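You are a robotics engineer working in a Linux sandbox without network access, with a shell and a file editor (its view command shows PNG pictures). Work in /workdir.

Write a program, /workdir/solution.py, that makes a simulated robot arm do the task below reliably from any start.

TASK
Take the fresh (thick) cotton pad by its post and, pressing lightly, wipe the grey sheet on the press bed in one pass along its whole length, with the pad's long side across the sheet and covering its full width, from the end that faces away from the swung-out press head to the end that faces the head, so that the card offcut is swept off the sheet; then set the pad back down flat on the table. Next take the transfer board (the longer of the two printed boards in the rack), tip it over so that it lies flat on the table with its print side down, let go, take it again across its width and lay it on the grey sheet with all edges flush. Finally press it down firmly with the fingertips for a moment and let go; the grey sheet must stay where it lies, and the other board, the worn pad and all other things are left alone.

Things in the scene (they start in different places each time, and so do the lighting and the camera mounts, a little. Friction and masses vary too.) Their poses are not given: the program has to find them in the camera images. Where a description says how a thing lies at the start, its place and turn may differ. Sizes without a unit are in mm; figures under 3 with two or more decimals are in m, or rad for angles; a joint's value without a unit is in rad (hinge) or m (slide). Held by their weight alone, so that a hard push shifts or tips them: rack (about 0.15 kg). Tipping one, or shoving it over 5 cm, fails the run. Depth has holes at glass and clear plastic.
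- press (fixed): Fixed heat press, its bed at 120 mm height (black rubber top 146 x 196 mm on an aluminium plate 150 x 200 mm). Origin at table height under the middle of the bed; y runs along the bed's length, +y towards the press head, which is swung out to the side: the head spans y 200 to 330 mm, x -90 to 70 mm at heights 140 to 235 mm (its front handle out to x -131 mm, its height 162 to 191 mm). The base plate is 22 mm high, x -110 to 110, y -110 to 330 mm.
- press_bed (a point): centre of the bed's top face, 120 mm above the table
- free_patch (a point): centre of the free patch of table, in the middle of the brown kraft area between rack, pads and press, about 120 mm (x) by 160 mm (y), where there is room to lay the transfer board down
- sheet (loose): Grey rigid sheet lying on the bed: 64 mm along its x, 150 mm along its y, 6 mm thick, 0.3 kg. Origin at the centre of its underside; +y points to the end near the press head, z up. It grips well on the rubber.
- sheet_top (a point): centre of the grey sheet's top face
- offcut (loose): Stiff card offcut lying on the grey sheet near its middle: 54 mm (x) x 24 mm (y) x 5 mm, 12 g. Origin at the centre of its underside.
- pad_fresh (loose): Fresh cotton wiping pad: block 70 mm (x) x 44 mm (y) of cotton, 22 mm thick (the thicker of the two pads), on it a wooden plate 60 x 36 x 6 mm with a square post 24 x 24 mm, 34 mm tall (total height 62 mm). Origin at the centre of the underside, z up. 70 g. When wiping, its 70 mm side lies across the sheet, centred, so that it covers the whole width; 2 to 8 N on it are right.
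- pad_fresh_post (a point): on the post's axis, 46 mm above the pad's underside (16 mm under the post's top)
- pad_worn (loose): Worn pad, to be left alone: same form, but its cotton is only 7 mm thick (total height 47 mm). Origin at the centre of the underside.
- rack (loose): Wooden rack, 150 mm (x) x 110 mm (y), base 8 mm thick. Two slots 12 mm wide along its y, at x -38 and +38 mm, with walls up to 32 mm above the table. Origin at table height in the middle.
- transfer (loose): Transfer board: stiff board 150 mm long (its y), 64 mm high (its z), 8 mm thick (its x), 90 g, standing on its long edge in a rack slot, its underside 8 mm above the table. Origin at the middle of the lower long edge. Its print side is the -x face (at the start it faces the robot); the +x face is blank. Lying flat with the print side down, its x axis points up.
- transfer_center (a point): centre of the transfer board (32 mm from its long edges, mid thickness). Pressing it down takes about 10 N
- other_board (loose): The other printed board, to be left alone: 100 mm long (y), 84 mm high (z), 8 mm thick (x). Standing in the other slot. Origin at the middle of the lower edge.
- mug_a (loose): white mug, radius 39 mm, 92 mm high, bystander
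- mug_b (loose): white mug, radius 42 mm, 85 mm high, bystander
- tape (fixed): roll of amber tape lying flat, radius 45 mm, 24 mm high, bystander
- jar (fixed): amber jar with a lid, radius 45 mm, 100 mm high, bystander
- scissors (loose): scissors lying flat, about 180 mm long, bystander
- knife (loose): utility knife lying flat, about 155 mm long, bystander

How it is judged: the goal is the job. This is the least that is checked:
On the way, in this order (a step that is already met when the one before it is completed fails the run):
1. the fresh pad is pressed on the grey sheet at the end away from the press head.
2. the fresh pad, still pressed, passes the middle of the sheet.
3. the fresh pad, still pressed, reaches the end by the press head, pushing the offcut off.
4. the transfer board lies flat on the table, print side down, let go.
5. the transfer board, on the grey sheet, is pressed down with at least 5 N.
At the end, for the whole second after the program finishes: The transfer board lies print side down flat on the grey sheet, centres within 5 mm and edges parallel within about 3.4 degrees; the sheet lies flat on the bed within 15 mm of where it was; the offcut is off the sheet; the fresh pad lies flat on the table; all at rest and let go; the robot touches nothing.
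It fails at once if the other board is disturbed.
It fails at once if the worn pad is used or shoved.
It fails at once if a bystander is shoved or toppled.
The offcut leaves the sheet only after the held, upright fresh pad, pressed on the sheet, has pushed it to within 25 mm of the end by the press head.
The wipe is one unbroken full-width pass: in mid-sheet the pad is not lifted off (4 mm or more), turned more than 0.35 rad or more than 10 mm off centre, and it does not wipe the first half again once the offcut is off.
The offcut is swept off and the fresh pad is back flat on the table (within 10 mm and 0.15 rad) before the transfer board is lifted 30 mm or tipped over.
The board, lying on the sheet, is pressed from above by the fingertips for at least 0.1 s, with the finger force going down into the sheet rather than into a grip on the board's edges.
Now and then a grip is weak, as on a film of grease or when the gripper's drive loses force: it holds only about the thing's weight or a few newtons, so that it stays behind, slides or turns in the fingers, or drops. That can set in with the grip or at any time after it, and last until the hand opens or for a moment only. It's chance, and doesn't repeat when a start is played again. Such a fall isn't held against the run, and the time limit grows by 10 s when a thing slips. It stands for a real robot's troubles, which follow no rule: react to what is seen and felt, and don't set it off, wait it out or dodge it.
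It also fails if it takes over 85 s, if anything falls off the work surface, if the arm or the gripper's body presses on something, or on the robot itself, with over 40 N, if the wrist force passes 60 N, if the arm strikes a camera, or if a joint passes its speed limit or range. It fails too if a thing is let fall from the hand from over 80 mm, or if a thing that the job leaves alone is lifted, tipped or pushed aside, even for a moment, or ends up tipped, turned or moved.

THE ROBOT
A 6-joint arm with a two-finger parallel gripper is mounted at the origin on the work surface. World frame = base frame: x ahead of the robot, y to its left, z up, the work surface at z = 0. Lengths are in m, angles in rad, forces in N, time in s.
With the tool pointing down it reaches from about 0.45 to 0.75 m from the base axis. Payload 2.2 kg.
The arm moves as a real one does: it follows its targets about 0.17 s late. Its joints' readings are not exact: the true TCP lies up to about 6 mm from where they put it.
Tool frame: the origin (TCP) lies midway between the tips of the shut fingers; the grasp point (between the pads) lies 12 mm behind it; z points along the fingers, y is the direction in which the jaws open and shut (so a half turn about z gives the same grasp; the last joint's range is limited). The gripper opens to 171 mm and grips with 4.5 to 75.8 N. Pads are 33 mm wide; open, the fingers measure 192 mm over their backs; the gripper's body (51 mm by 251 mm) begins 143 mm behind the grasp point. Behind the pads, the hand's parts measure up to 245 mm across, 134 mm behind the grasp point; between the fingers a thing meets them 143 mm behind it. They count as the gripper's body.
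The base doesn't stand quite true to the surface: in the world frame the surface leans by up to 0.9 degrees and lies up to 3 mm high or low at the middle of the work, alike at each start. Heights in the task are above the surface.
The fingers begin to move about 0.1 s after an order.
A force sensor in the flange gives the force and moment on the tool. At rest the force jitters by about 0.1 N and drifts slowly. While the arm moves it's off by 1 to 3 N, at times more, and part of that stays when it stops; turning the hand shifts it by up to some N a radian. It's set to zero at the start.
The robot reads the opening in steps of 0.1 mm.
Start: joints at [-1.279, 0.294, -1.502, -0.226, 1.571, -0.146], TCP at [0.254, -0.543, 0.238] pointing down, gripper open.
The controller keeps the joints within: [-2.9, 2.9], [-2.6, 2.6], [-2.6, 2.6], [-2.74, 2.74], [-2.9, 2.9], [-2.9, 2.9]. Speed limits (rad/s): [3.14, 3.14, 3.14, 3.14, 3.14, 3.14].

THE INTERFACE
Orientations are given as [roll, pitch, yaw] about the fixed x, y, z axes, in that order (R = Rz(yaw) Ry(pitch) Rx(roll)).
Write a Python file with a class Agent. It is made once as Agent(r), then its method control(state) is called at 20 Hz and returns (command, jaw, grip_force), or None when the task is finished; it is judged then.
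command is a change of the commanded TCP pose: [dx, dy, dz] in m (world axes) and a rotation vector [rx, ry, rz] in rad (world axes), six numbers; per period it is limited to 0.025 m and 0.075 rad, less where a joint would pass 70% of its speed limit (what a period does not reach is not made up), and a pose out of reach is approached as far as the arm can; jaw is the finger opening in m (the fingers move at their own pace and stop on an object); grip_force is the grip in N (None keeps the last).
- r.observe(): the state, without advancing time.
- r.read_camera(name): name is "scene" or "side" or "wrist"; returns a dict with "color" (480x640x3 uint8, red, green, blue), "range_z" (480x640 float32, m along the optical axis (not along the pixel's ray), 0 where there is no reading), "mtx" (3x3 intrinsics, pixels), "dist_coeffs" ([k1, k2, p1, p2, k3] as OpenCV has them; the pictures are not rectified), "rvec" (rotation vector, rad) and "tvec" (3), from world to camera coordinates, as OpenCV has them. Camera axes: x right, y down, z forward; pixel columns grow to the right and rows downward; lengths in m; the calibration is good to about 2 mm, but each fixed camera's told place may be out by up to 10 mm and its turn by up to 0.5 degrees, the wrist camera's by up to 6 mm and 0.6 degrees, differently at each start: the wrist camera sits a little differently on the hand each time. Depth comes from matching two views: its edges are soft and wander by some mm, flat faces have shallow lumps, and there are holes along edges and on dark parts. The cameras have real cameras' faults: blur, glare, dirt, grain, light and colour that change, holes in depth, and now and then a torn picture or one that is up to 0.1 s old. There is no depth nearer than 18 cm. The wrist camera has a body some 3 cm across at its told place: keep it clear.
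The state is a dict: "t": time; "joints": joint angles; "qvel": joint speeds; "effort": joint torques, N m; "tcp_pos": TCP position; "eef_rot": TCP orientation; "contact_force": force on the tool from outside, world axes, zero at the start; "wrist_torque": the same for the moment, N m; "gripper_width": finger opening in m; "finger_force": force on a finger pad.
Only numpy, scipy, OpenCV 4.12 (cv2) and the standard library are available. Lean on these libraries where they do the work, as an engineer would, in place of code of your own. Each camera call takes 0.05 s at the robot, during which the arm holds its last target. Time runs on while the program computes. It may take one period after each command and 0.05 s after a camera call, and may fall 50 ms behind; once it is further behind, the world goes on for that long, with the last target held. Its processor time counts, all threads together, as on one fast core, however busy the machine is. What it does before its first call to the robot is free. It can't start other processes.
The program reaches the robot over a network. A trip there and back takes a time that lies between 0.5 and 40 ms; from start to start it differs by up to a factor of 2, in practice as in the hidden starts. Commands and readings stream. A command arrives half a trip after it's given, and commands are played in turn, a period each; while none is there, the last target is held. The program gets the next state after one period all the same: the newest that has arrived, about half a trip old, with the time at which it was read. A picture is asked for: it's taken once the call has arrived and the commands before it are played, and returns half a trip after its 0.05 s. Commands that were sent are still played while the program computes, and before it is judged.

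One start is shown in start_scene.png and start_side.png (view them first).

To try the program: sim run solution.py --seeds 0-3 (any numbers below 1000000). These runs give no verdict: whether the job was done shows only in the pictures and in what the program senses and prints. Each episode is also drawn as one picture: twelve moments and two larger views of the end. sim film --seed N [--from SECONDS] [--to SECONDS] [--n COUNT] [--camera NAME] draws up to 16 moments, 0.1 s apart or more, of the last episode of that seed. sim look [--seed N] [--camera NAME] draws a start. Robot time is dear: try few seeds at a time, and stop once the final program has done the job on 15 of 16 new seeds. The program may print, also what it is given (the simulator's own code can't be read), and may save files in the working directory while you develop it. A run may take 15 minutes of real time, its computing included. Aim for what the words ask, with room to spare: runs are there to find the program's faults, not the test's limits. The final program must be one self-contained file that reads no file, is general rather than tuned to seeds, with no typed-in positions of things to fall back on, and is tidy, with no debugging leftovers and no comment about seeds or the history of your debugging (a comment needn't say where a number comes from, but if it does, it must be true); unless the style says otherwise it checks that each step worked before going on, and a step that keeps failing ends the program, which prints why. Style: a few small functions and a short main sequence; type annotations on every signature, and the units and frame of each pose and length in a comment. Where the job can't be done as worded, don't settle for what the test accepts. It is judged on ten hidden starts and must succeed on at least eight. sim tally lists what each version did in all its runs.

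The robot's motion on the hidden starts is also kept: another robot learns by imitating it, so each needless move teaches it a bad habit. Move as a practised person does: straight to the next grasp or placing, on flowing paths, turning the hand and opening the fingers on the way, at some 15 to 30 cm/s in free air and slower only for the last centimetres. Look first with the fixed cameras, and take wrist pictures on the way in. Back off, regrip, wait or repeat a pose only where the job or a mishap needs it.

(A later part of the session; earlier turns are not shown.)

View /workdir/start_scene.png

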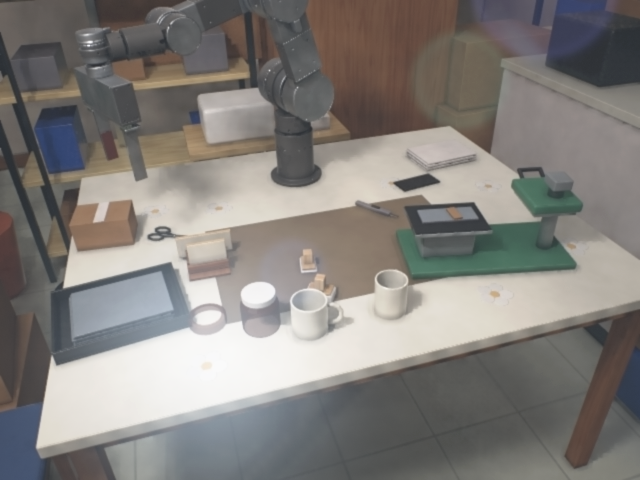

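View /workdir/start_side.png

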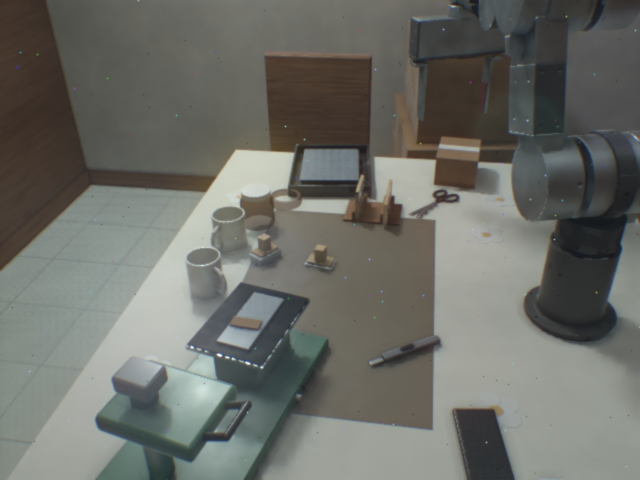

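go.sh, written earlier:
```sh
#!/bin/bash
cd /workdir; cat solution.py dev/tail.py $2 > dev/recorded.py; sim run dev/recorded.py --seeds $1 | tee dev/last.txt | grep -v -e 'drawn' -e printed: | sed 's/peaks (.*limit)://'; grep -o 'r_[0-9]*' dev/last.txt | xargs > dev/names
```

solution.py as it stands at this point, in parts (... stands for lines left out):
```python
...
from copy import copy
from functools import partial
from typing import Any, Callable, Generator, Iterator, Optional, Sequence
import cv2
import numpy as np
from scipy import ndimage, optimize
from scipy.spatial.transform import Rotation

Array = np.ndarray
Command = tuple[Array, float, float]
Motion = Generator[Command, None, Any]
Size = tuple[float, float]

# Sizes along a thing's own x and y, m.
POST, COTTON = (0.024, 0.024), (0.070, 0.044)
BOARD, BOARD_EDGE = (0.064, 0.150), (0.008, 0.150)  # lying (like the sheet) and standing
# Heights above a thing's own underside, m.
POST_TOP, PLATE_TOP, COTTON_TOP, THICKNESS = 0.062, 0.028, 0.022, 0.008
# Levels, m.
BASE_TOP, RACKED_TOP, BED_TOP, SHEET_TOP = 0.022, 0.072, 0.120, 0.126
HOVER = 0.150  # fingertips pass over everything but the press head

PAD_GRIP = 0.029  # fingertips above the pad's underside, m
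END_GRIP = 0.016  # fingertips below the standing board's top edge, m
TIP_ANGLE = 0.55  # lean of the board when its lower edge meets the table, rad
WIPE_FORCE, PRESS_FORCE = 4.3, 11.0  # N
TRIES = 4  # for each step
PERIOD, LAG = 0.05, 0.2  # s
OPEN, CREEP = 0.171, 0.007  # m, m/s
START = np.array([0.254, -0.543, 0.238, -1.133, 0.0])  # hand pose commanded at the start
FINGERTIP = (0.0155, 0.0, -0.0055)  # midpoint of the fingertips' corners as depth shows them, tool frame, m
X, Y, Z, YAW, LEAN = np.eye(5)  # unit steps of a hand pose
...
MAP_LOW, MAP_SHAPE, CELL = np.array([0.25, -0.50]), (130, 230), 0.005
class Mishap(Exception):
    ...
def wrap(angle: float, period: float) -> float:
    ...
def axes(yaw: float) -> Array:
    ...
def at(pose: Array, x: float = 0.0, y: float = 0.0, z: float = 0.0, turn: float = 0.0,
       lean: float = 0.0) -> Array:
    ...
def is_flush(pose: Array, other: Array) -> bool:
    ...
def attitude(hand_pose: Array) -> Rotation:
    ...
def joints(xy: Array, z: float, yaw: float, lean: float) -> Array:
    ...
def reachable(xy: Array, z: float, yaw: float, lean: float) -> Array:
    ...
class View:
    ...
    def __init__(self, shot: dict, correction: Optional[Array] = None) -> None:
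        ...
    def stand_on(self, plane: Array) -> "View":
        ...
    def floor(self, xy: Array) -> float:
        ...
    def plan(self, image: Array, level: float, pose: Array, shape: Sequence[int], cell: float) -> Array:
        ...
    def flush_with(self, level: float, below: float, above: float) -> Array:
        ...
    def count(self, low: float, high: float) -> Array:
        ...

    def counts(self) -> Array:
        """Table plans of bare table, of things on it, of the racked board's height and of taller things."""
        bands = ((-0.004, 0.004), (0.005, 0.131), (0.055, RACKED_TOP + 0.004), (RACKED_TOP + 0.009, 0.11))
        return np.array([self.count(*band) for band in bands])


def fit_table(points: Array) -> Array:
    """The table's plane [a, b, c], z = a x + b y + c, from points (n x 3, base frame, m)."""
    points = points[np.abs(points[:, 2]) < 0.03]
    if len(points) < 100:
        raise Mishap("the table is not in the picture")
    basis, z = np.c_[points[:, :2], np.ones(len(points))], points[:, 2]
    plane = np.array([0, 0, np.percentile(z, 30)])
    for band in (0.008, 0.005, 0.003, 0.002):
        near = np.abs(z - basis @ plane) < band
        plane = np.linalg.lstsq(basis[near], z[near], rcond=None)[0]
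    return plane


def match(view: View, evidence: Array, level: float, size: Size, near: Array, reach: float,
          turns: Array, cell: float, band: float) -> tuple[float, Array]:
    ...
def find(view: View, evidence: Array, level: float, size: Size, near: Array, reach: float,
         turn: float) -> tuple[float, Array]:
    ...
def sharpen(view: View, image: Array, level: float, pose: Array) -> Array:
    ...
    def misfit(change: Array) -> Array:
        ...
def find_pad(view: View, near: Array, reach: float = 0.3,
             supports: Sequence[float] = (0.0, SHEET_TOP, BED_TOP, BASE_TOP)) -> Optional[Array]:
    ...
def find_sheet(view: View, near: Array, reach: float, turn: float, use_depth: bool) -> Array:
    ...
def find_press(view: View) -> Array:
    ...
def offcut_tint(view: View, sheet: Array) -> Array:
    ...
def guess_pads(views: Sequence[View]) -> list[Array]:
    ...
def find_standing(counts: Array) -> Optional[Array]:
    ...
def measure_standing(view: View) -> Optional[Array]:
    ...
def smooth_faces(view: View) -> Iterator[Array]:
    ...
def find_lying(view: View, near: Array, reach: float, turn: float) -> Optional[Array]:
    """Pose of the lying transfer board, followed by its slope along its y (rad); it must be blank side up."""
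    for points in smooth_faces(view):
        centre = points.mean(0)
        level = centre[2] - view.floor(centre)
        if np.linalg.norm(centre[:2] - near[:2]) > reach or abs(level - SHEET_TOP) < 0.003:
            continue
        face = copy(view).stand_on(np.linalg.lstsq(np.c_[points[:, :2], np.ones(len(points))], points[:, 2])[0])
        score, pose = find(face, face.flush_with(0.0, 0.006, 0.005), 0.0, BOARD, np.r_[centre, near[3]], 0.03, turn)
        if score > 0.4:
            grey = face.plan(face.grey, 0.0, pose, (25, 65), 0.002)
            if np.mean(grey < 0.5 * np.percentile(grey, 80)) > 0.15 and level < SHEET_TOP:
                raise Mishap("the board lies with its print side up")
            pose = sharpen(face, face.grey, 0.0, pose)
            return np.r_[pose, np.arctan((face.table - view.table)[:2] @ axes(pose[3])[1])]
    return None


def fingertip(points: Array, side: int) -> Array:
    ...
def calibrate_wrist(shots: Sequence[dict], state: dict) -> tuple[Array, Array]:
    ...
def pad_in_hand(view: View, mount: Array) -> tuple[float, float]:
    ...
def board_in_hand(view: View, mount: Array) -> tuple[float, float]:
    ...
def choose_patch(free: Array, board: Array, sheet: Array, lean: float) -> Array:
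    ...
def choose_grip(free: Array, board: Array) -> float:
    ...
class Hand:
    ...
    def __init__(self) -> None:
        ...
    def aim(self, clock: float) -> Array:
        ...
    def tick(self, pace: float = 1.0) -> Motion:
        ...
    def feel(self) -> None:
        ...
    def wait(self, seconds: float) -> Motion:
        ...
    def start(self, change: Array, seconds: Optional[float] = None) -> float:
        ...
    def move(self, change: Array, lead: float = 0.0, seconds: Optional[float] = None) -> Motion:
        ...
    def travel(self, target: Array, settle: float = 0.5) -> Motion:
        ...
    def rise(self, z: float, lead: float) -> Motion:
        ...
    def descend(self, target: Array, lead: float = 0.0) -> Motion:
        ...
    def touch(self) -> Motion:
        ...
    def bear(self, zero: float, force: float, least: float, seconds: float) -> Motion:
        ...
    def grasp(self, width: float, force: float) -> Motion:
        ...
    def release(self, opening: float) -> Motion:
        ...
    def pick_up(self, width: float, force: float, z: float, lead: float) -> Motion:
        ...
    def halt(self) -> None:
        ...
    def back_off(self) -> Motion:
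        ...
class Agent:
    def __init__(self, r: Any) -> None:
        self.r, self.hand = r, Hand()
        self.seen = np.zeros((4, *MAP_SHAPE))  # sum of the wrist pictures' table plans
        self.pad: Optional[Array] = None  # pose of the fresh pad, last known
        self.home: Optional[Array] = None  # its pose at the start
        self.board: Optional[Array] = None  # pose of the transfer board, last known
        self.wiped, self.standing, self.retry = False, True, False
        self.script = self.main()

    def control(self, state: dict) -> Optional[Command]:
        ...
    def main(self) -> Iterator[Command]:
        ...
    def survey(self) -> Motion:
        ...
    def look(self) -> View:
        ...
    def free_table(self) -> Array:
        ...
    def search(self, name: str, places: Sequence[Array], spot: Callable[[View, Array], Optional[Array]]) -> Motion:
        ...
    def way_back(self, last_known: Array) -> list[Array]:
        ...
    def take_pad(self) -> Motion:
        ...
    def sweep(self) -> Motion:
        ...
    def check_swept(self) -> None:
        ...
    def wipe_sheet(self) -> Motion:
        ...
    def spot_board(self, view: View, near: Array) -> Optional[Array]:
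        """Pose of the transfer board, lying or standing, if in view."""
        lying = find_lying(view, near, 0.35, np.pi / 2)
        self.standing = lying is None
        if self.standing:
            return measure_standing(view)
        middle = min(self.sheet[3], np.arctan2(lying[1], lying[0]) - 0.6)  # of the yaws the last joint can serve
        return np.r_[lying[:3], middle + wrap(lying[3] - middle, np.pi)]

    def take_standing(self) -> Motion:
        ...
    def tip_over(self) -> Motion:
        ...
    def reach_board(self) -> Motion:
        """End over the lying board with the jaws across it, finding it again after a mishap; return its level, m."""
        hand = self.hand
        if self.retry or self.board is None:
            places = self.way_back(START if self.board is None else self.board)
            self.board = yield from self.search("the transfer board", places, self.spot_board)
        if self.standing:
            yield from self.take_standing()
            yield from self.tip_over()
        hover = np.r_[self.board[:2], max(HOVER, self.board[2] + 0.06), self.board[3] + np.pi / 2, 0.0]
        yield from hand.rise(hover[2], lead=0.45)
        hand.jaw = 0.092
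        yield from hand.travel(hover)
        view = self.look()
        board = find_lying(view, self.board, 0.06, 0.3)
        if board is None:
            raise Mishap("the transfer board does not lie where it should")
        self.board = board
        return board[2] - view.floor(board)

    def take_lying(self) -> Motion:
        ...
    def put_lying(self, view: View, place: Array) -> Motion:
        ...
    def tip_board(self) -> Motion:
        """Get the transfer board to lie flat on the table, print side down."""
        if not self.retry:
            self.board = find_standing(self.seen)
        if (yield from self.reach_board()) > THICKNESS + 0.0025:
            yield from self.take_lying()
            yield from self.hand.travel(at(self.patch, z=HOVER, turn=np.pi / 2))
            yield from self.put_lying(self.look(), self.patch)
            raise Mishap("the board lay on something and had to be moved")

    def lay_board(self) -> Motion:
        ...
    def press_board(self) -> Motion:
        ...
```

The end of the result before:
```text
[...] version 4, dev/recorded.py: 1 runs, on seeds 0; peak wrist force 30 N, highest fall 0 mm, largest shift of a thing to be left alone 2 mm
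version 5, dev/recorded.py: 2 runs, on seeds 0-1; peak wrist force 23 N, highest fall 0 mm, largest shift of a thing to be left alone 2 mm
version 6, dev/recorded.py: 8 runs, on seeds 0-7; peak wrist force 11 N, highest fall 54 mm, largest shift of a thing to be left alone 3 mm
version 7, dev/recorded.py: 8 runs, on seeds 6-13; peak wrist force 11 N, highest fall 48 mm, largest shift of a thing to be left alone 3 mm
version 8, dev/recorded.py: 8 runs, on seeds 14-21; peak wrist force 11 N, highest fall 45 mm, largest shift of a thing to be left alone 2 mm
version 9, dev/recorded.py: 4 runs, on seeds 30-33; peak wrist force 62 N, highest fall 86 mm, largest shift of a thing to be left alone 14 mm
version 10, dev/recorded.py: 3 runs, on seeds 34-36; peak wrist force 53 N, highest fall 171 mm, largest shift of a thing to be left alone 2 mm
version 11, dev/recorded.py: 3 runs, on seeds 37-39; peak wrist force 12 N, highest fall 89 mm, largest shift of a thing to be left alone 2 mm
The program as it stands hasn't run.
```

```bash
cd /workdir && cp solution.py dev/v6.py && python3 - <<'E'
s=open('solution.py').read()
def rep(a,b):
    global s
    assert s.count(a)==1,(s.count(a),a)
    s=s.replace(a,b)
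rep('''POST, COTTON = (0.024, 0.024), (0.070, 0.044)
BOARD, BOARD_EDGE = (0.064, 0.150), (0.008, 0.150)  # lying (like the sheet) and standing
''','''POST, COTTON = (0.024, 0.024), (0.070, 0.044)
BOARD = (0.064, 0.150)  # the lying transfer board, and the sheet
''')
rep('''        face = copy(view).stand_on(np.linalg.lstsq(np.c_[points[:, :2], np.ones(len(points))], points[:, 2])[0])
        score, pose = find(face, face.flush_with(0.0, 0.006, 0.005), 0.0, BOARD, np.r_[centre, near[3]], 0.03, turn)
''','''        face = copy(view).stand_on(fit_plane(points))
        evidence = face.flush_with(0.0, 0.006, 0.005)
        score, pose = find(face, evidence, 0.0, BOARD, np.r_[centre, near[3]], 0.03, turn)
''')
rep('''def fit_table(points: Array) -> Array:
    """The table's plane [a, b, c], z = a x + b y + c, from points (n x 3, base frame, m)."""
''','''def fit_plane(points: Array) -> Array:
    """The plane [a, b, c], z = a x + b y + c, through points (n x 3, base frame, m)."""
    return np.linalg.lstsq(np.c_[points[:, :2], np.ones(len(points))], points[:, 2], rcond=None)[0]


def fit_table(points: Array) -> Array:
    """The plane of those points (n x 3, base frame, m) that lie on the table."""
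''')
rep('''    basis, z = np.c_[points[:, :2], np.ones(len(points))], points[:, 2]
    plane = np.array([0, 0, np.percentile(z, 30)])
    for band in (0.008, 0.005, 0.003, 0.002):
        near = np.abs(z - basis @ plane) < band
        plane = np.linalg.lstsq(basis[near], z[near], rcond=None)[0]
''','''    plane = np.array([0, 0, np.percentile(points[:, 2], 30)])
    for band in (0.008, 0.005, 0.003, 0.002):
        plane = fit_plane(points[np.abs(points[:, 2] - points[:, :2] @ plane[:2] - plane[2]) < band])
''')
rep('''        self.board: Optional[Array] = None  # pose of the transfer board, last known
''','''        self.board: Optional[Array] = None  # pose of the transfer board, last known
        self.patch: Optional[Array] = None  # pose on the table where it is to lie after tipping
''')
rep('''        lying = find_lying(view, near, 0.35, np.pi / 2)
''','''        lying = None if self.patch is None else find_lying(view, near, 0.35, np.pi / 2)
''')
rep('''            yield from self.take_standing()
            yield from self.tip_over()
''','''            yield from self.take_standing()
            try:
                yield from self.tip_over()
            finally:
                hand.held = None  # after a bump the board is let go, not carried up half tipped
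''')
rep('''        if (yield from self.reach_board()) > THICKNESS + 0.0025:
            yield from self.take_lying()
            yield from self.hand.travel(at(self.patch, z=HOVER, turn=np.pi / 2))
            yield from self.put_lying(self.look(), self.patch)
            raise Mishap("the board lay on something and had to be moved")
''','''        if not self.hand.held:
            level = yield from self.reach_board()
            if level < THICKNESS + 0.0025:
                return
            yield from self.take_lying()
        yield from self.hand.travel(at(self.patch, z=HOVER, turn=np.pi / 2))
        yield from self.put_lying(self.look(), self.patch)
        raise Mishap("the board lay on something and had to be moved")
''')
open('solution.py','w').write(s)
E
cat dev/tail.py dev/inj_tmpl.py; dev/go.sh 40-43; cat dev/last.txt | head -30; python3 dev/sum.py $(cat dev/names)
```

```text


# ======== development recorder ========
import pickle as _pk, time as _tm, traceback as _tb, sys as _sys
_Agent = Agent
class _Rec:
    def __init__(s, r, ag): s.r, s.ag = r, ag
    def observe(s): return s.r.observe()
    def read_camera(s, n):
        c = s.r.read_camera(n); s.ag.shots.append((s.ag.hand.state['t'], n, c, s.ag.hand.state, s.ag.where())); return c
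class Agent(_Agent):
    def __init__(s, r):
        s.shots, s.log, s.notes = [], [], []
        super().__init__(_Rec(r, s))
        for name in [n for n in globals() if n.startswith(('find_', 'measure_', 'choose_', 'pad_in', 'board_in'))]:
            def w(f, name=name):
                def g(*a, **k):
                    o = f(*a, **k); s.notes.append((s.hand.state['t'], name, np.copy(o) if isinstance(o, np.ndarray) else o)); return o
                return g
            globals()[name] = w(globals()[name])
    def where(s):
        f = _sys._getframe(); o = []
        while f: o.append(f.f_code.co_name); f = f.f_back
        return '/'.join(x for x in o[::-1] if x in _Agent.__dict__ and x not in ('control', 'main'))
    def control(s, st):
        try: c = super().control(st)
        except Exception: print(_tb.format_exc()); c = None
        g, o = s.script, []
        while g is not None and hasattr(g, 'gi_code'): o.append(g.gi_code.co_name); g = g.gi_yieldfrom
        s.log.append((st, s.hand.sent.copy(), s.hand.jaw, s.hand.grip, '/'.join(o[1:-1])))
        if c is None:
            for n in ('side', 'wrist'): s.r.read_camera(n)
            name = 'r_%d' % (_tm.time() * 1000); print('saved', name, 't=%.1f' % st['t'])
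            _pk.dump(dict(log=s.log, shots=s.shots, notes=s.notes, corr=getattr(s, 'correction', None)), open('/workdir/data/%s.pkl' % name, 'wb'))
        return c

_FAULTS = FAULTS   # (phase, seconds into it)
_Rec2 = Agent
class Agent(_Rec2):
    def __init__(s, r):
        super().__init__(r); s.todo = list(_FAULTS); s.since = None; s.until = -1
    def control(s, st):
        c = super().control(st)
        if c is None: return c
        if s.todo and s.since is None and s.log[-1][4].startswith(s.todo[0][0]) and s.hand.held: s.since = st['t']
        if s.since is not None and st['t'] - s.since >= s.todo[0][1]:
            print('INJECT', s.todo.pop(0), round(st['t'], 2), st['tcp_pos'].round(3)); s.since = None; s.until = st['t'] + .22; s.w = st['gripper_width'] + .003
        return (c[0], s.w, c[2]) if st['t'] < s.until else c
seed 40: ran (34.08 s)
   {'wrist_N': 9.99, 'joint_speed': 0.44}
    saved r_1799221436333 t=32.6
seed 41: ran (34.33 s)
   {'wrist_N': 10.86, 'joint_speed': 0.55}
    saved r_1799221435469 t=32.9
seed 42: ran (34.03 s)
   {'wrist_N': 10.09, 'joint_speed': 0.55}
    saved r_1799221438520 t=32.6
seed 43: ran (34.98 s)
   {'wrist_N': 12.01, 'joint_speed': 0.57}
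    saved r_1799221438981 t=33.5
4 run
seed 40: ran (34.08 s)
  peaks (forces smoothed over 0.04 s; joint_speed as a share of its limit): {'wrist_N': 9.99, 'joint_speed': 0.44}
  printed:
    saved r_1799221436333 t=32.6
seed 41: ran (34.33 s)
  peaks (forces smoothed over 0.04 s; joint_speed as a share of its limit): {'wrist_N': 10.86, 'joint_speed': 0.55}
  printed:
    saved r_1799221435469 t=32.9
seed 42: ran (34.03 s)
  peaks (forces smoothed over 0.04 s; joint_speed as a share of its limit): {'wrist_N': 10.09, 'joint_speed': 0.55}
  printed:
    saved r_1799221438520 t=32.6
seed 43: ran (34.98 s)
  peaks (forces smoothed over 0.04 s; joint_speed as a share of its limit): {'wrist_N': 12.01, 'joint_speed': 0.57}
  printed:
    saved r_1799221438981 t=33.5
seed 40 drawn, picture: /workdir/pics/film_59_40.png
seed 41 drawn, picture: /workdir/pics/film_59_41.png
seed 42 drawn, picture: /workdir/pics/film_59_42.png
seed 43 drawn, picture: /workdir/pics/film_59_43.png
4 run
r_1799221436333 rack rough [  1. -42. -56.] patch [0.46, 0.05, -0.2] landed [-0.7 -2.3  1.7] tipF 2.2 maxF 9.8
      wipe 3.5..5.9 press 9.7 dz 1.0 touch [(0.4, 5.2), (0.45, 4.6), (0.15, 5.2), (0.45, 9.0)] s2-s1 [ 0.6 -1.5 -1.6] FLUSH [ 0.6 -0.8  1.1] elbow -2.43 [] looks 1
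r_1799221435469 rack rough [ -1. -19.  14.] patch [0.58, -0.28, 0.2] landed [ 2.4 -3.4  0. ] tipF 2.4 maxF 11.0
      wipe 2.6..6.2 press 10.2 dz -0.1 touch [(0.65, 7.4), (0.65, 5.7), (0.65, 8.8), (0.6, 7.9)] s2-s1 [ 1.9  0.2 -1.6] FLUSH [ 2.1 -1.5  4.7] elbow -1.91 [] looks 3
r_1799221438520 rack rough [-2. 29. -5.] patch [0.48, -0.04, -0.7] landed [ 0.6 -1.  -2.7] tipF 3.2 maxF 10.0
      wipe 2.4..6.3 press 9.8 dz -0.9 touch [(0.35, 6.5), (0.45, 5.2), (0.65, 3.2), (0.6, 8.9)] s2-s1 [ 0.4 -0.2 -2.2] FLUSH [ 0.4  0.1 -4.9] elbow -2.36 [] looks 2
r_1799221438981 rack rough [ -6.  -0. -43.] patch [0.44, 0.0, 0.3] landed [ 0.7 -1.2  0.3] tipF 2.2 maxF 10.7
      wipe 3.2..5.7 press 9.8 dz -1.4 touch [(0.4, 6.4), (0.55, 10.9), (0.6, 9.4), (0.7, 9.4)] s2-s1 [ 1.2  0.2 -0.7] FLUSH [1.6 0.1 0.1] elbow -2.51 [] looks 2
```

```bash
cd /workdir && sim tally | tail -3; sim --help; sim tally --help
```

View /workdir/pics/film_59_43.png

```text
version 11, dev/recorded.py: 3 runs, on seeds 37-39; peak wrist force 12 N, highest fall 89 mm, largest shift of a thing to be left alone 2 mm
version 12, dev/recorded.py: 4 runs, on seeds 40-43; peak wrist force 12 N, highest fall 60 mm, largest shift of a thing to be left alone 3 mm
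The program as it stands hasn't run.
usage: sim [-h] {run,look,film,tally} ...

positional arguments:
  {run,look,film,tally}

options:
  -h, --help            show this help message and exit
usage: sim tally [-h] [program]

positional arguments:
  program

options:
  -h, --help  show this help message and exit
```

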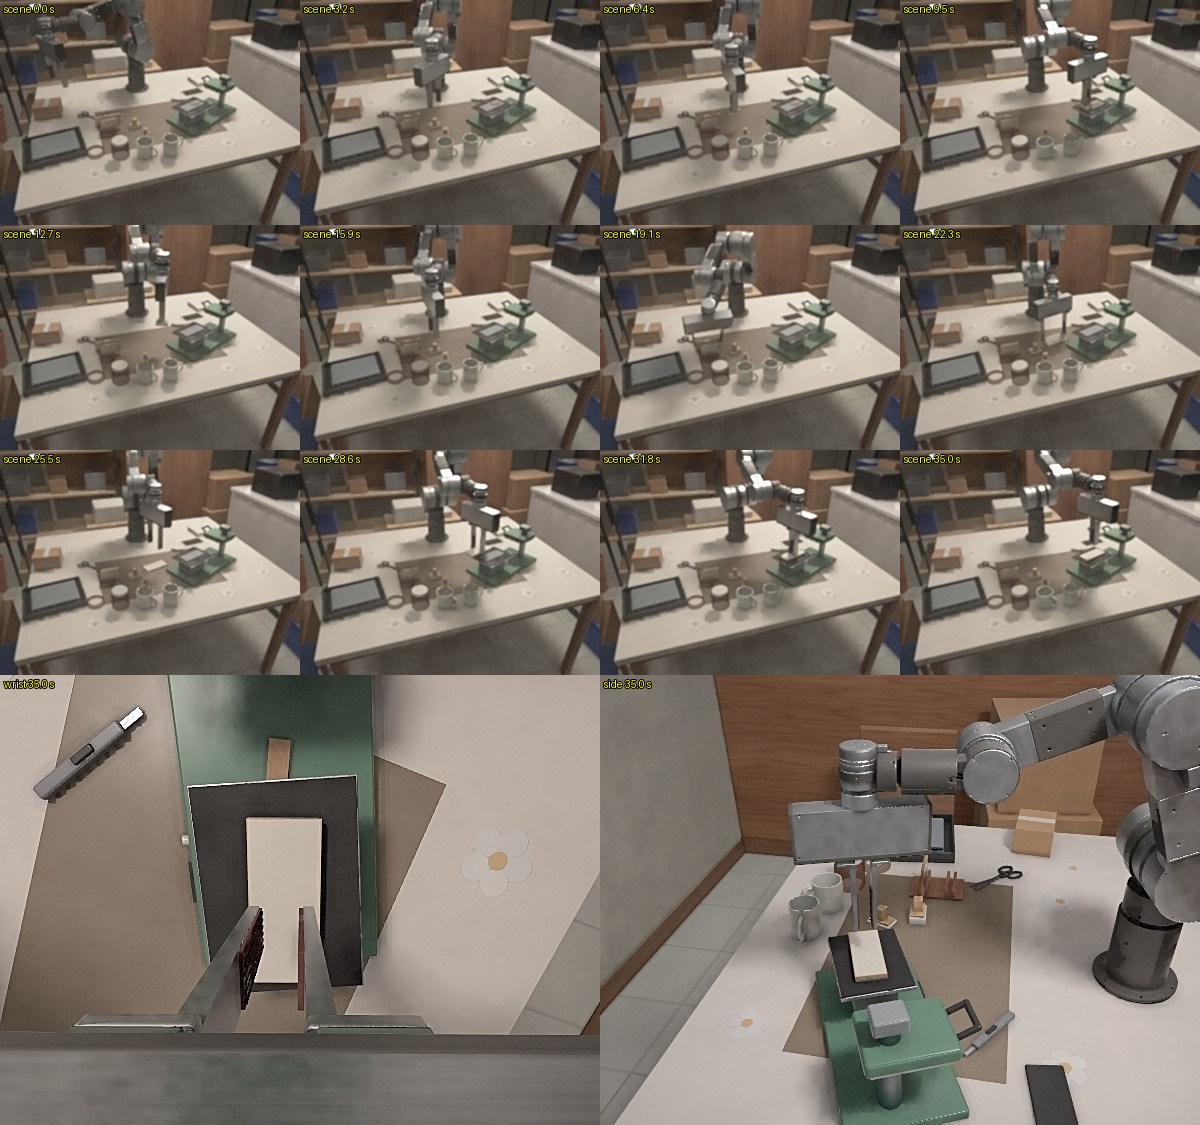

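```bash
cd /workdir && cat > dev/t12.py <<'E'
import sys,pickle,numpy as np
for n in sys.argv[1:]:
    L=pickle.load(open('/workdir/data/%s.pkl'%n,'rb'))['log']
    i0=[i for i,l in enumerate(L) if 'tip_over' in l[4] and l[3]<8][0]
    print(n)
    for l in L[i0-2:i0+46:1 if n==sys.argv[1] else 2]:
        s=l[0];print('  t %.2f z %.1f sent %.1f lean %.2f w %.1f ff %.1f grip %.0f Fz %.1f'%(s['t'],s['tcp_pos'][2]*1e3,l[1][2]*1e3,l[1][4],s['gripper_width']*1e3,s['finger_force'],l[3],s['contact_force'][2]),l[4][-20:])
E
python3 dev/t12.py $(cat dev/names); grep -n -A16 "def tip_board" dev/v1.py | head -70; grep -n -B6 -A8 "grip = 7\|grip = [0-9]" dev/v1.py dev/v2.py | head -90
```

```text
r_1799221436333
  t 20.77 z 147.9 sent 113.6 lean -0.05 w 149.7 ff 20.0 grip 20 Fz 0.8 er/descend/move/wait
  t 20.82 z 142.5 sent 104.5 lean -0.05 w 149.7 ff 20.0 grip 20 Fz -0.3 er/descend/move/wait
  t 20.87 z 135.9 sent 95.3 lean -0.05 w 149.7 ff 20.0 grip 7 Fz 0.6 _board/tip_over/wait
  t 20.92 z 128.5 sent 86.1 lean -0.05 w 149.9 ff 7.0 grip 7 Fz -0.3 _board/tip_over/wait
  t 20.97 z 120.5 sent 77.3 lean -0.05 w 149.9 ff 7.0 grip 7 Fz 0.2 _board/tip_over/wait
  t 21.02 z 112.0 sent 69.0 lean -0.05 w 149.9 ff 7.0 grip 7 Fz -0.5 _board/tip_over/wait
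  t 21.07 z 103.1 sent 61.5 lean -0.05 w 149.9 ff 7.0 grip 7 Fz -1.0 _board/tip_over/wait
  t 21.12 z 94.1 sent 54.8 lean -0.05 w 149.9 ff 7.0 grip 7 Fz -1.4 _board/tip_over/wait
  t 21.17 z 85.2 sent 49.4 lean -0.05 w 149.9 ff 7.0 grip 7 Fz -0.7 _board/tip_over/wait
  t 21.22 z 76.6 sent 45.0 lean -0.05 w 149.9 ff 7.0 grip 7 Fz -1.0 d/tip_over/move/wait
  t 21.27 z 68.7 sent 41.6 lean -0.05 w 149.9 ff 7.0 grip 7 Fz -1.0 d/tip_over/move/wait
  t 21.32 z 61.6 sent 39.4 lean -0.05 w 149.9 ff 7.0 grip 7 Fz -1.4 d/tip_over/move/wait
  t 21.37 z 55.5 sent 38.1 lean -0.05 w 149.9 ff 7.0 grip 7 Fz -0.8 d/tip_over/move/wait
  t 21.42 z 50.4 sent 36.6 lean -0.04 w 149.9 ff 7.0 grip 7 Fz -0.8 d/tip_over/move/wait
  t 21.47 z 46.4 sent 34.9 lean -0.04 w 149.9 ff 7.0 grip 7 Fz -0.8 d/tip_over/move/wait
  t 21.52 z 43.5 sent 33.0 lean -0.04 w 149.9 ff 7.0 grip 7 Fz -1.0 d/tip_over/move/wait
  t 21.57 z 41.5 sent 30.8 lean -0.04 w 149.9 ff 7.0 grip 7 Fz -1.2 d/tip_over/move/wait
  t 21.62 z 39.9 sent 28.5 lean -0.03 w 149.9 ff 7.0 grip 7 Fz 0.7 d/tip_over/move/wait
  t 21.67 z 38.7 sent 26.0 lean -0.03 w 149.9 ff 7.0 grip 7 Fz 2.2 d/tip_over/move/wait
  t 21.72 z 36.8 sent 23.4 lean -0.03 w 149.9 ff 7.0 grip 7 Fz 1.8 d/tip_over/move/wait
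  t 21.77 z 34.3 sent 20.8 lean -0.02 w 149.9 ff 7.0 grip 7 Fz 0.7 d/tip_over/move/wait
  t 21.82 z 31.5 sent 18.2 lean -0.02 w 149.9 ff 7.0 grip 7 Fz 0.7 d/tip_over/move/wait
  t 21.87 z 28.7 sent 15.6 lean -0.02 w 149.9 ff 7.0 grip 7 Fz 0.6 d/tip_over/move/wait
  t 21.92 z 26.0 sent 13.2 lean -0.02 w 149.9 ff 7.0 grip 7 Fz 0.6 d/tip_over/move/wait
  t 21.97 z 23.2 sent 10.8 lean -0.01 w 149.9 ff 7.0 grip 7 Fz 1.1 d/tip_over/move/wait
  t 22.02 z 20.5 sent 8.7 lean -0.01 w 149.9 ff 7.0 grip 7 Fz 1.6 d/tip_over/move/wait
  t 22.07 z 17.8 sent 6.7 lean -0.01 w 149.9 ff 7.0 grip 7 Fz 1.1 d/tip_over/move/wait
  t 22.12 z 15.2 sent 5.0 lean -0.01 w 149.9 ff 7.0 grip 7 Fz 1.6 d/tip_over/move/wait
  t 22.17 z 12.6 sent 3.5 lean -0.00 w 149.9 ff 7.0 grip 7 Fz 1.9 d/tip_over/move/wait
  t 22.22 z 10.1 sent 2.4 lean -0.00 w 149.9 ff 7.0 grip 7 Fz 2.1 d/tip_over/move/wait
  t 22.27 z 7.8 sent 1.5 lean -0.00 w 149.9 ff 7.0 grip 7 Fz 1.5 d/tip_over/move/wait
  t 22.32 z 6.0 sent 1.0 lean -0.00 w 149.9 ff 7.0 grip 7 Fz 1.5 d/tip_over/move/wait
  t 22.37 z 4.7 sent 0.9 lean 0.00 w 149.9 ff 7.0 grip 7 Fz 1.4 d/tip_over/move/wait
  t 22.42 z 3.5 sent 0.9 lean 0.00 w 149.9 ff 7.0 grip 7 Fz 1.6 ard/tip_over/release
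  t 22.47 z 2.6 sent 0.9 lean 0.00 w 149.9 ff 7.0 grip 7 Fz 1.1 ard/tip_over/release
  t 22.52 z 2.0 sent 0.9 lean 0.00 w 149.9 ff 7.0 grip 7 Fz 1.2 ard/tip_over/release
  t 22.57 z 1.6 sent 0.9 lean 0.00 w 151.4 ff 0.0 grip 7 Fz -0.2 ard/tip_over/release
  t 22.62 z 1.4 sent 1.9 lean 0.00 w 156.0 ff 0.0 grip 7 Fz -0.1 board/rise/move/wait
  t 22.67 z 1.4 sent 5.1 lean 0.00 w 161.7 ff 0.0 grip 7 Fz 0.0 board/rise/move/wait
  t 22.72 z 1.5 sent 10.3 lean 0.00 w 167.3 ff 0.0 grip 7 Fz 0.2 board/rise/move/wait
  t 22.77 z 1.5 sent 17.3 lean 0.00 w 169.7 ff 0.0 grip 7 Fz -0.2 board/rise/move/wait
  t 22.82 z 2.1 sent 26.0 lean 0.00 w 170.5 ff 0.0 grip 7 Fz -0.9 board/rise/move/wait
  t 22.87 z 4.1 sent 36.1 lean 0.00 w 170.8 ff 0.0 grip 7 Fz -1.5 board/rise/move/wait
  t 22.92 z 8.2 sent 47.4 lean 0.00 w 170.9 ff 0.0 grip 7 Fz -1.7 board/rise/move/wait
  t 22.97 z 14.2 sent 59.4 lean 0.00 w 171.0 ff 0.0 grip 7 Fz -1.6 board/rise/move/wait
  t 23.02 z 21.9 sent 71.9 lean 0.00 w 171.0 ff 0.0 grip 7 Fz -1.7 board/rise/move/wait
  t 23.07 z 31.1 sent 84.5 lean 0.00 w 171.0 ff 0.0 grip 7 Fz -0.8 board/rise/move/wait
  t 23.12 z 41.5 sent 96.8 lean 0.00 w 171.0 ff 0.0 grip 7 Fz -0.7 ard/travel/move/wait
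r_1799221435469
  t 19.54 z 145.4 sent 113.5 lean -0.05 w 149.7 ff 20.0 grip 20 Fz 0.0 er/descend/move/wait
  t 19.64 z 133.1 sent 95.3 lean -0.05 w 149.7 ff 20.0 grip 7 Fz -0.4 _board/tip_over/wait
  t 19.74 z 117.7 sent 77.4 lean -0.05 w 149.9 ff 7.0 grip 7 Fz 0.1 _board/tip_over/wait
  t 19.84 z 100.5 sent 61.7 lean -0.05 w 149.9 ff 7.0 grip 7 Fz -0.1 _board/tip_over/wait
  t 19.94 z 82.7 sent 49.9 lean -0.05 w 149.9 ff 7.0 grip 7 Fz -0.7 _board/tip_over/wait
  t 20.04 z 66.3 sent 42.6 lean -0.05 w 149.9 ff 7.0 grip 7 Fz -1.5 d/tip_over/move/wait
  t 20.14 z 53.3 sent 39.3 lean -0.05 w 149.9 ff 7.0 grip 7 Fz -1.9 d/tip_over/move/wait
  t 20.24 z 44.9 sent 36.2 lean -0.04 w 149.9 ff 7.0 grip 7 Fz -0.8 d/tip_over/move/wait
  t 20.34 z 42.5 sent 32.0 lean -0.04 w 149.9 ff 7.0 grip 7 Fz 2.4 d/tip_over/move/wait
  t 20.44 z 38.7 sent 27.2 lean -0.03 w 149.9 ff 7.0 grip 7 Fz 1.7 d/tip_over/move/wait
  t 20.54 z 33.5 sent 22.0 lean -0.02 w 149.9 ff 7.0 grip 7 Fz 0.6 d/tip_over/move/wait
  t 20.64 z 29.1 sent 16.9 lean -0.02 w 149.9 ff 7.0 grip 7 Fz 0.8 d/tip_over/move/wait
  t 20.74 z 25.2 sent 12.1 lean -0.01 w 149.9 ff 7.0 grip 7 Fz 1.1 d/tip_over/move/wait
  t 20.84 z 19.9 sent 7.9 lean -0.01 w 149.9 ff 7.0 grip 7 Fz 1.0 d/tip_over/move/wait
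  t 20.94 z 14.4 sent 4.8 lean -0.00 w 149.9 ff 7.0 grip 7 Fz 2.0 d/tip_over/move/wait
  t 21.04 z 9.1 sent 2.8 lean -0.00 w 149.9 ff 7.0 grip 7 Fz 1.0 d/tip_over/move/wait
  t 21.14 z 5.7 sent 2.1 lean 0.00 w 149.9 ff 7.0 grip 7 Fz 1.1 d/tip_over/move/wait
  t 21.24 z 3.7 sent 2.1 lean 0.00 w 149.9 ff 7.0 grip 7 Fz 1.6 ard/tip_over/release
  t 21.34 z 2.7 sent 2.1 lean 0.00 w 151.4 ff 0.0 grip 7 Fz 0.4 ard/tip_over/release
  t 21.44 z 2.4 sent 3.2 lean 0.00 w 161.7 ff 0.0 grip 7 Fz 0.2 board/rise/move/wait
  t 21.54 z 2.7 sent 11.5 lean 0.00 w 169.7 ff 0.0 grip 7 Fz 0.4 board/rise/move/wait
  t 21.64 z 2.9 sent 27.3 lean 0.00 w 170.8 ff 0.0 grip 7 Fz -0.5 board/rise/move/wait
  t 21.74 z 8.8 sent 48.7 lean 0.00 w 171.0 ff 0.0 grip 7 Fz -1.5 board/rise/move/wait
  t 21.84 z 23.9 sent 73.2 lean 0.00 w 171.0 ff 0.0 grip 7 Fz -1.3 board/rise/move/wait
r_1799221438520
  t 20.31 z 148.0 sent 113.5 lean -0.05 w 149.6 ff 20.0 grip 20 Fz -0.5 er/descend/move/wait
  t 20.41 z 136.1 sent 95.3 lean -0.05 w 149.6 ff 20.0 grip 7 Fz -0.3 _board/tip_over/wait
  t 20.51 z 120.8 sent 77.3 lean -0.05 w 149.9 ff 7.0 grip 7 Fz -0.1 _board/tip_over/wait
  t 20.61 z 103.3 sent 61.5 lean -0.05 w 149.9 ff 7.0 grip 7 Fz -0.2 _board/tip_over/wait
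  t 20.71 z 85.4 sent 49.4 lean -0.05 w 149.9 ff 7.0 grip 7 Fz -1.6 _board/tip_over/wait
  t 20.81 z 69.1 sent 41.7 lean -0.05 w 149.9 ff 7.0 grip 7 Fz -1.5 d/tip_over/move/wait
  t 20.91 z 56.2 sent 38.2 lean -0.05 w 149.9 ff 7.0 grip 7 Fz -1.1 d/tip_over/move/wait
  t 21.01 z 47.5 sent 35.1 lean -0.04 w 149.9 ff 7.0 grip 7 Fz -1.6 d/tip_over/move/wait
  t 21.11 z 42.8 sent 30.9 lean -0.04 w 149.9 ff 7.0 grip 7 Fz 2.2 d/tip_over/move/wait
  t 21.21 z 39.3 sent 26.1 lean -0.03 w 149.9 ff 7.0 grip 7 Fz 1.3 d/tip_over/move/wait
  t 21.31 z 34.0 sent 21.0 lean -0.02 w 149.9 ff 7.0 grip 7 Fz 0.2 d/tip_over/move/wait
  t 21.41 z 28.5 sent 15.8 lean -0.02 w 149.9 ff 7.0 grip 7 Fz 0.5 d/tip_over/move/wait
  t 21.51 z 23.0 sent 11.0 lean -0.01 w 149.9 ff 7.0 grip 7 Fz 0.3 d/tip_over/move/wait
  t 21.61 z 17.6 sent 6.8 lean -0.01 w 149.9 ff 7.0 grip 7 Fz 0.5 d/tip_over/move/wait
  t 21.71 z 12.5 sent 3.7 lean -0.00 w 149.9 ff 7.0 grip 7 Fz 1.8 d/tip_over/move/wait
  t 21.81 z 7.7 sent 1.7 lean -0.00 w 149.9 ff 7.0 grip 7 Fz 1.5 d/tip_over/move/wait
  t 21.91 z 4.6 sent 1.0 lean 0.00 w 149.9 ff 7.0 grip 7 Fz 1.7 d/tip_over/move/wait
  t 22.01 z 2.7 sent 1.0 lean 0.00 w 149.9 ff 7.0 grip 7 Fz 1.2 ard/tip_over/release
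  t 22.11 z 1.7 sent 1.0 lean 0.00 w 152.0 ff 0.0 grip 7 Fz 0.0 ard/tip_over/release
  t 22.21 z 1.6 sent 5.2 lean 0.00 w 162.7 ff 0.0 grip 7 Fz 0.3 board/rise/move/wait
  t 22.31 z 1.7 sent 17.5 lean 0.00 w 169.9 ff 0.0 grip 7 Fz -0.5 board/rise/move/wait
  t 22.41 z 4.7 sent 36.3 lean 0.00 w 170.9 ff 0.0 grip 7 Fz -1.8 board/rise/move/wait
  t 22.51 z 15.7 sent 59.6 lean 0.00 w 171.0 ff 0.0 grip 7 Fz -0.8 board/rise/move/wait
  t 22.61 z 33.0 sent 84.6 lean 0.00 w 171.0 ff 0.0 grip 7 Fz -0.7 board/rise/move/wait
r_1799221438981
  t 21.09 z 149.0 sent 113.5 lean -0.05 w 149.6 ff 20.0 grip 20 Fz 0.6 er/descend/move/wait
  t 21.19 z 137.6 sent 95.3 lean -0.05 w 149.6 ff 20.0 grip 7 Fz 0.5 _board/tip_over/wait
  t 21.29 z 122.1 sent 77.4 lean -0.05 w 149.9 ff 7.0 grip 7 Fz -0.0 _board/tip_over/wait
  t 21.39 z 104.5 sent 61.7 lean -0.05 w 149.9 ff 7.0 grip 7 Fz -0.4 _board/tip_over/wait
  t 21.49 z 86.5 sent 49.8 lean -0.05 w 149.9 ff 7.0 grip 7 Fz -0.7 _board/tip_over/wait
  t 21.59 z 70.2 sent 42.4 lean -0.05 w 149.9 ff 7.0 grip 7 Fz -0.8 d/tip_over/move/wait
  t 21.69 z 57.1 sent 39.1 lean -0.05 w 149.9 ff 7.0 grip 7 Fz -1.4 d/tip_over/move/wait
  t 21.79 z 48.3 sent 35.9 lean -0.04 w 149.9 ff 7.0 grip 7 Fz -1.3 d/tip_over/move/wait
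  t 21.89 z 43.6 sent 31.8 lean -0.04 w 149.9 ff 7.0 grip 7 Fz -1.1 d/tip_over/move/wait
  t 21.99 z 40.5 sent 26.9 lean -0.03 w 149.9 ff 7.0 grip 7 Fz 2.1 d/tip_over/move/wait
  t 22.09 z 35.4 sent 21.8 lean -0.02 w 149.9 ff 7.0 grip 7 Fz 1.2 d/tip_over/move/wait
  t 22.19 z 29.9 sent 16.6 lean -0.02 w 149.9 ff 7.0 grip 7 Fz 1.0 d/tip_over/move/wait
  t 22.29 z 24.2 sent 11.8 lean -0.01 w 149.9 ff 7.0 grip 7 Fz 0.8 d/tip_over/move/wait
  t 22.39 z 18.8 sent 7.7 lean -0.01 w 149.9 ff 7.0 grip 7 Fz 1.0 d/tip_over/move/wait
  t 22.49 z 13.6 sent 4.5 lean -0.00 w 149.9 ff 7.0 grip 7 Fz 2.1 d/tip_over/move/wait
  t 22.59 z 8.9 sent 2.5 lean -0.00 w 149.9 ff 7.0 grip 7 Fz 1.9 d/tip_over/move/wait
  t 22.69 z 5.7 sent 1.8 lean 0.00 w 149.9 ff 7.0 grip 7 Fz 1.7 d/tip_over/move/wait
  t 22.79 z 3.6 sent 1.8 lean 0.00 w 149.9 ff 7.0 grip 7 Fz 1.3 ard/tip_over/release
  t 22.89 z 2.5 sent 1.8 lean 0.00 w 151.4 ff 0.0 grip 7 Fz -0.0 ard/tip_over/release
  t 22.99 z 2.3 sent 2.9 lean 0.00 w 161.7 ff 0.0 grip 7 Fz -0.2 board/rise/move/wait
  t 23.09 z 2.4 sent 11.3 lean 0.00 w 169.7 ff 0.0 grip 7 Fz -0.3 board/rise/move/wait
  t 23.19 z 3.0 sent 27.0 lean 0.00 w 170.8 ff 0.0 grip 7 Fz -0.9 board/rise/move/wait
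  t 23.29 z 9.1 sent 48.4 lean 0.00 w 171.0 ff 0.0 grip 7 Fz -1.9 board/rise/move/wait
  t 23.39 z 22.8 sent 72.9 lean 0.00 w 171.0 ff 0.0 grip 7 Fz -1.2 board/rise/move/wait
```

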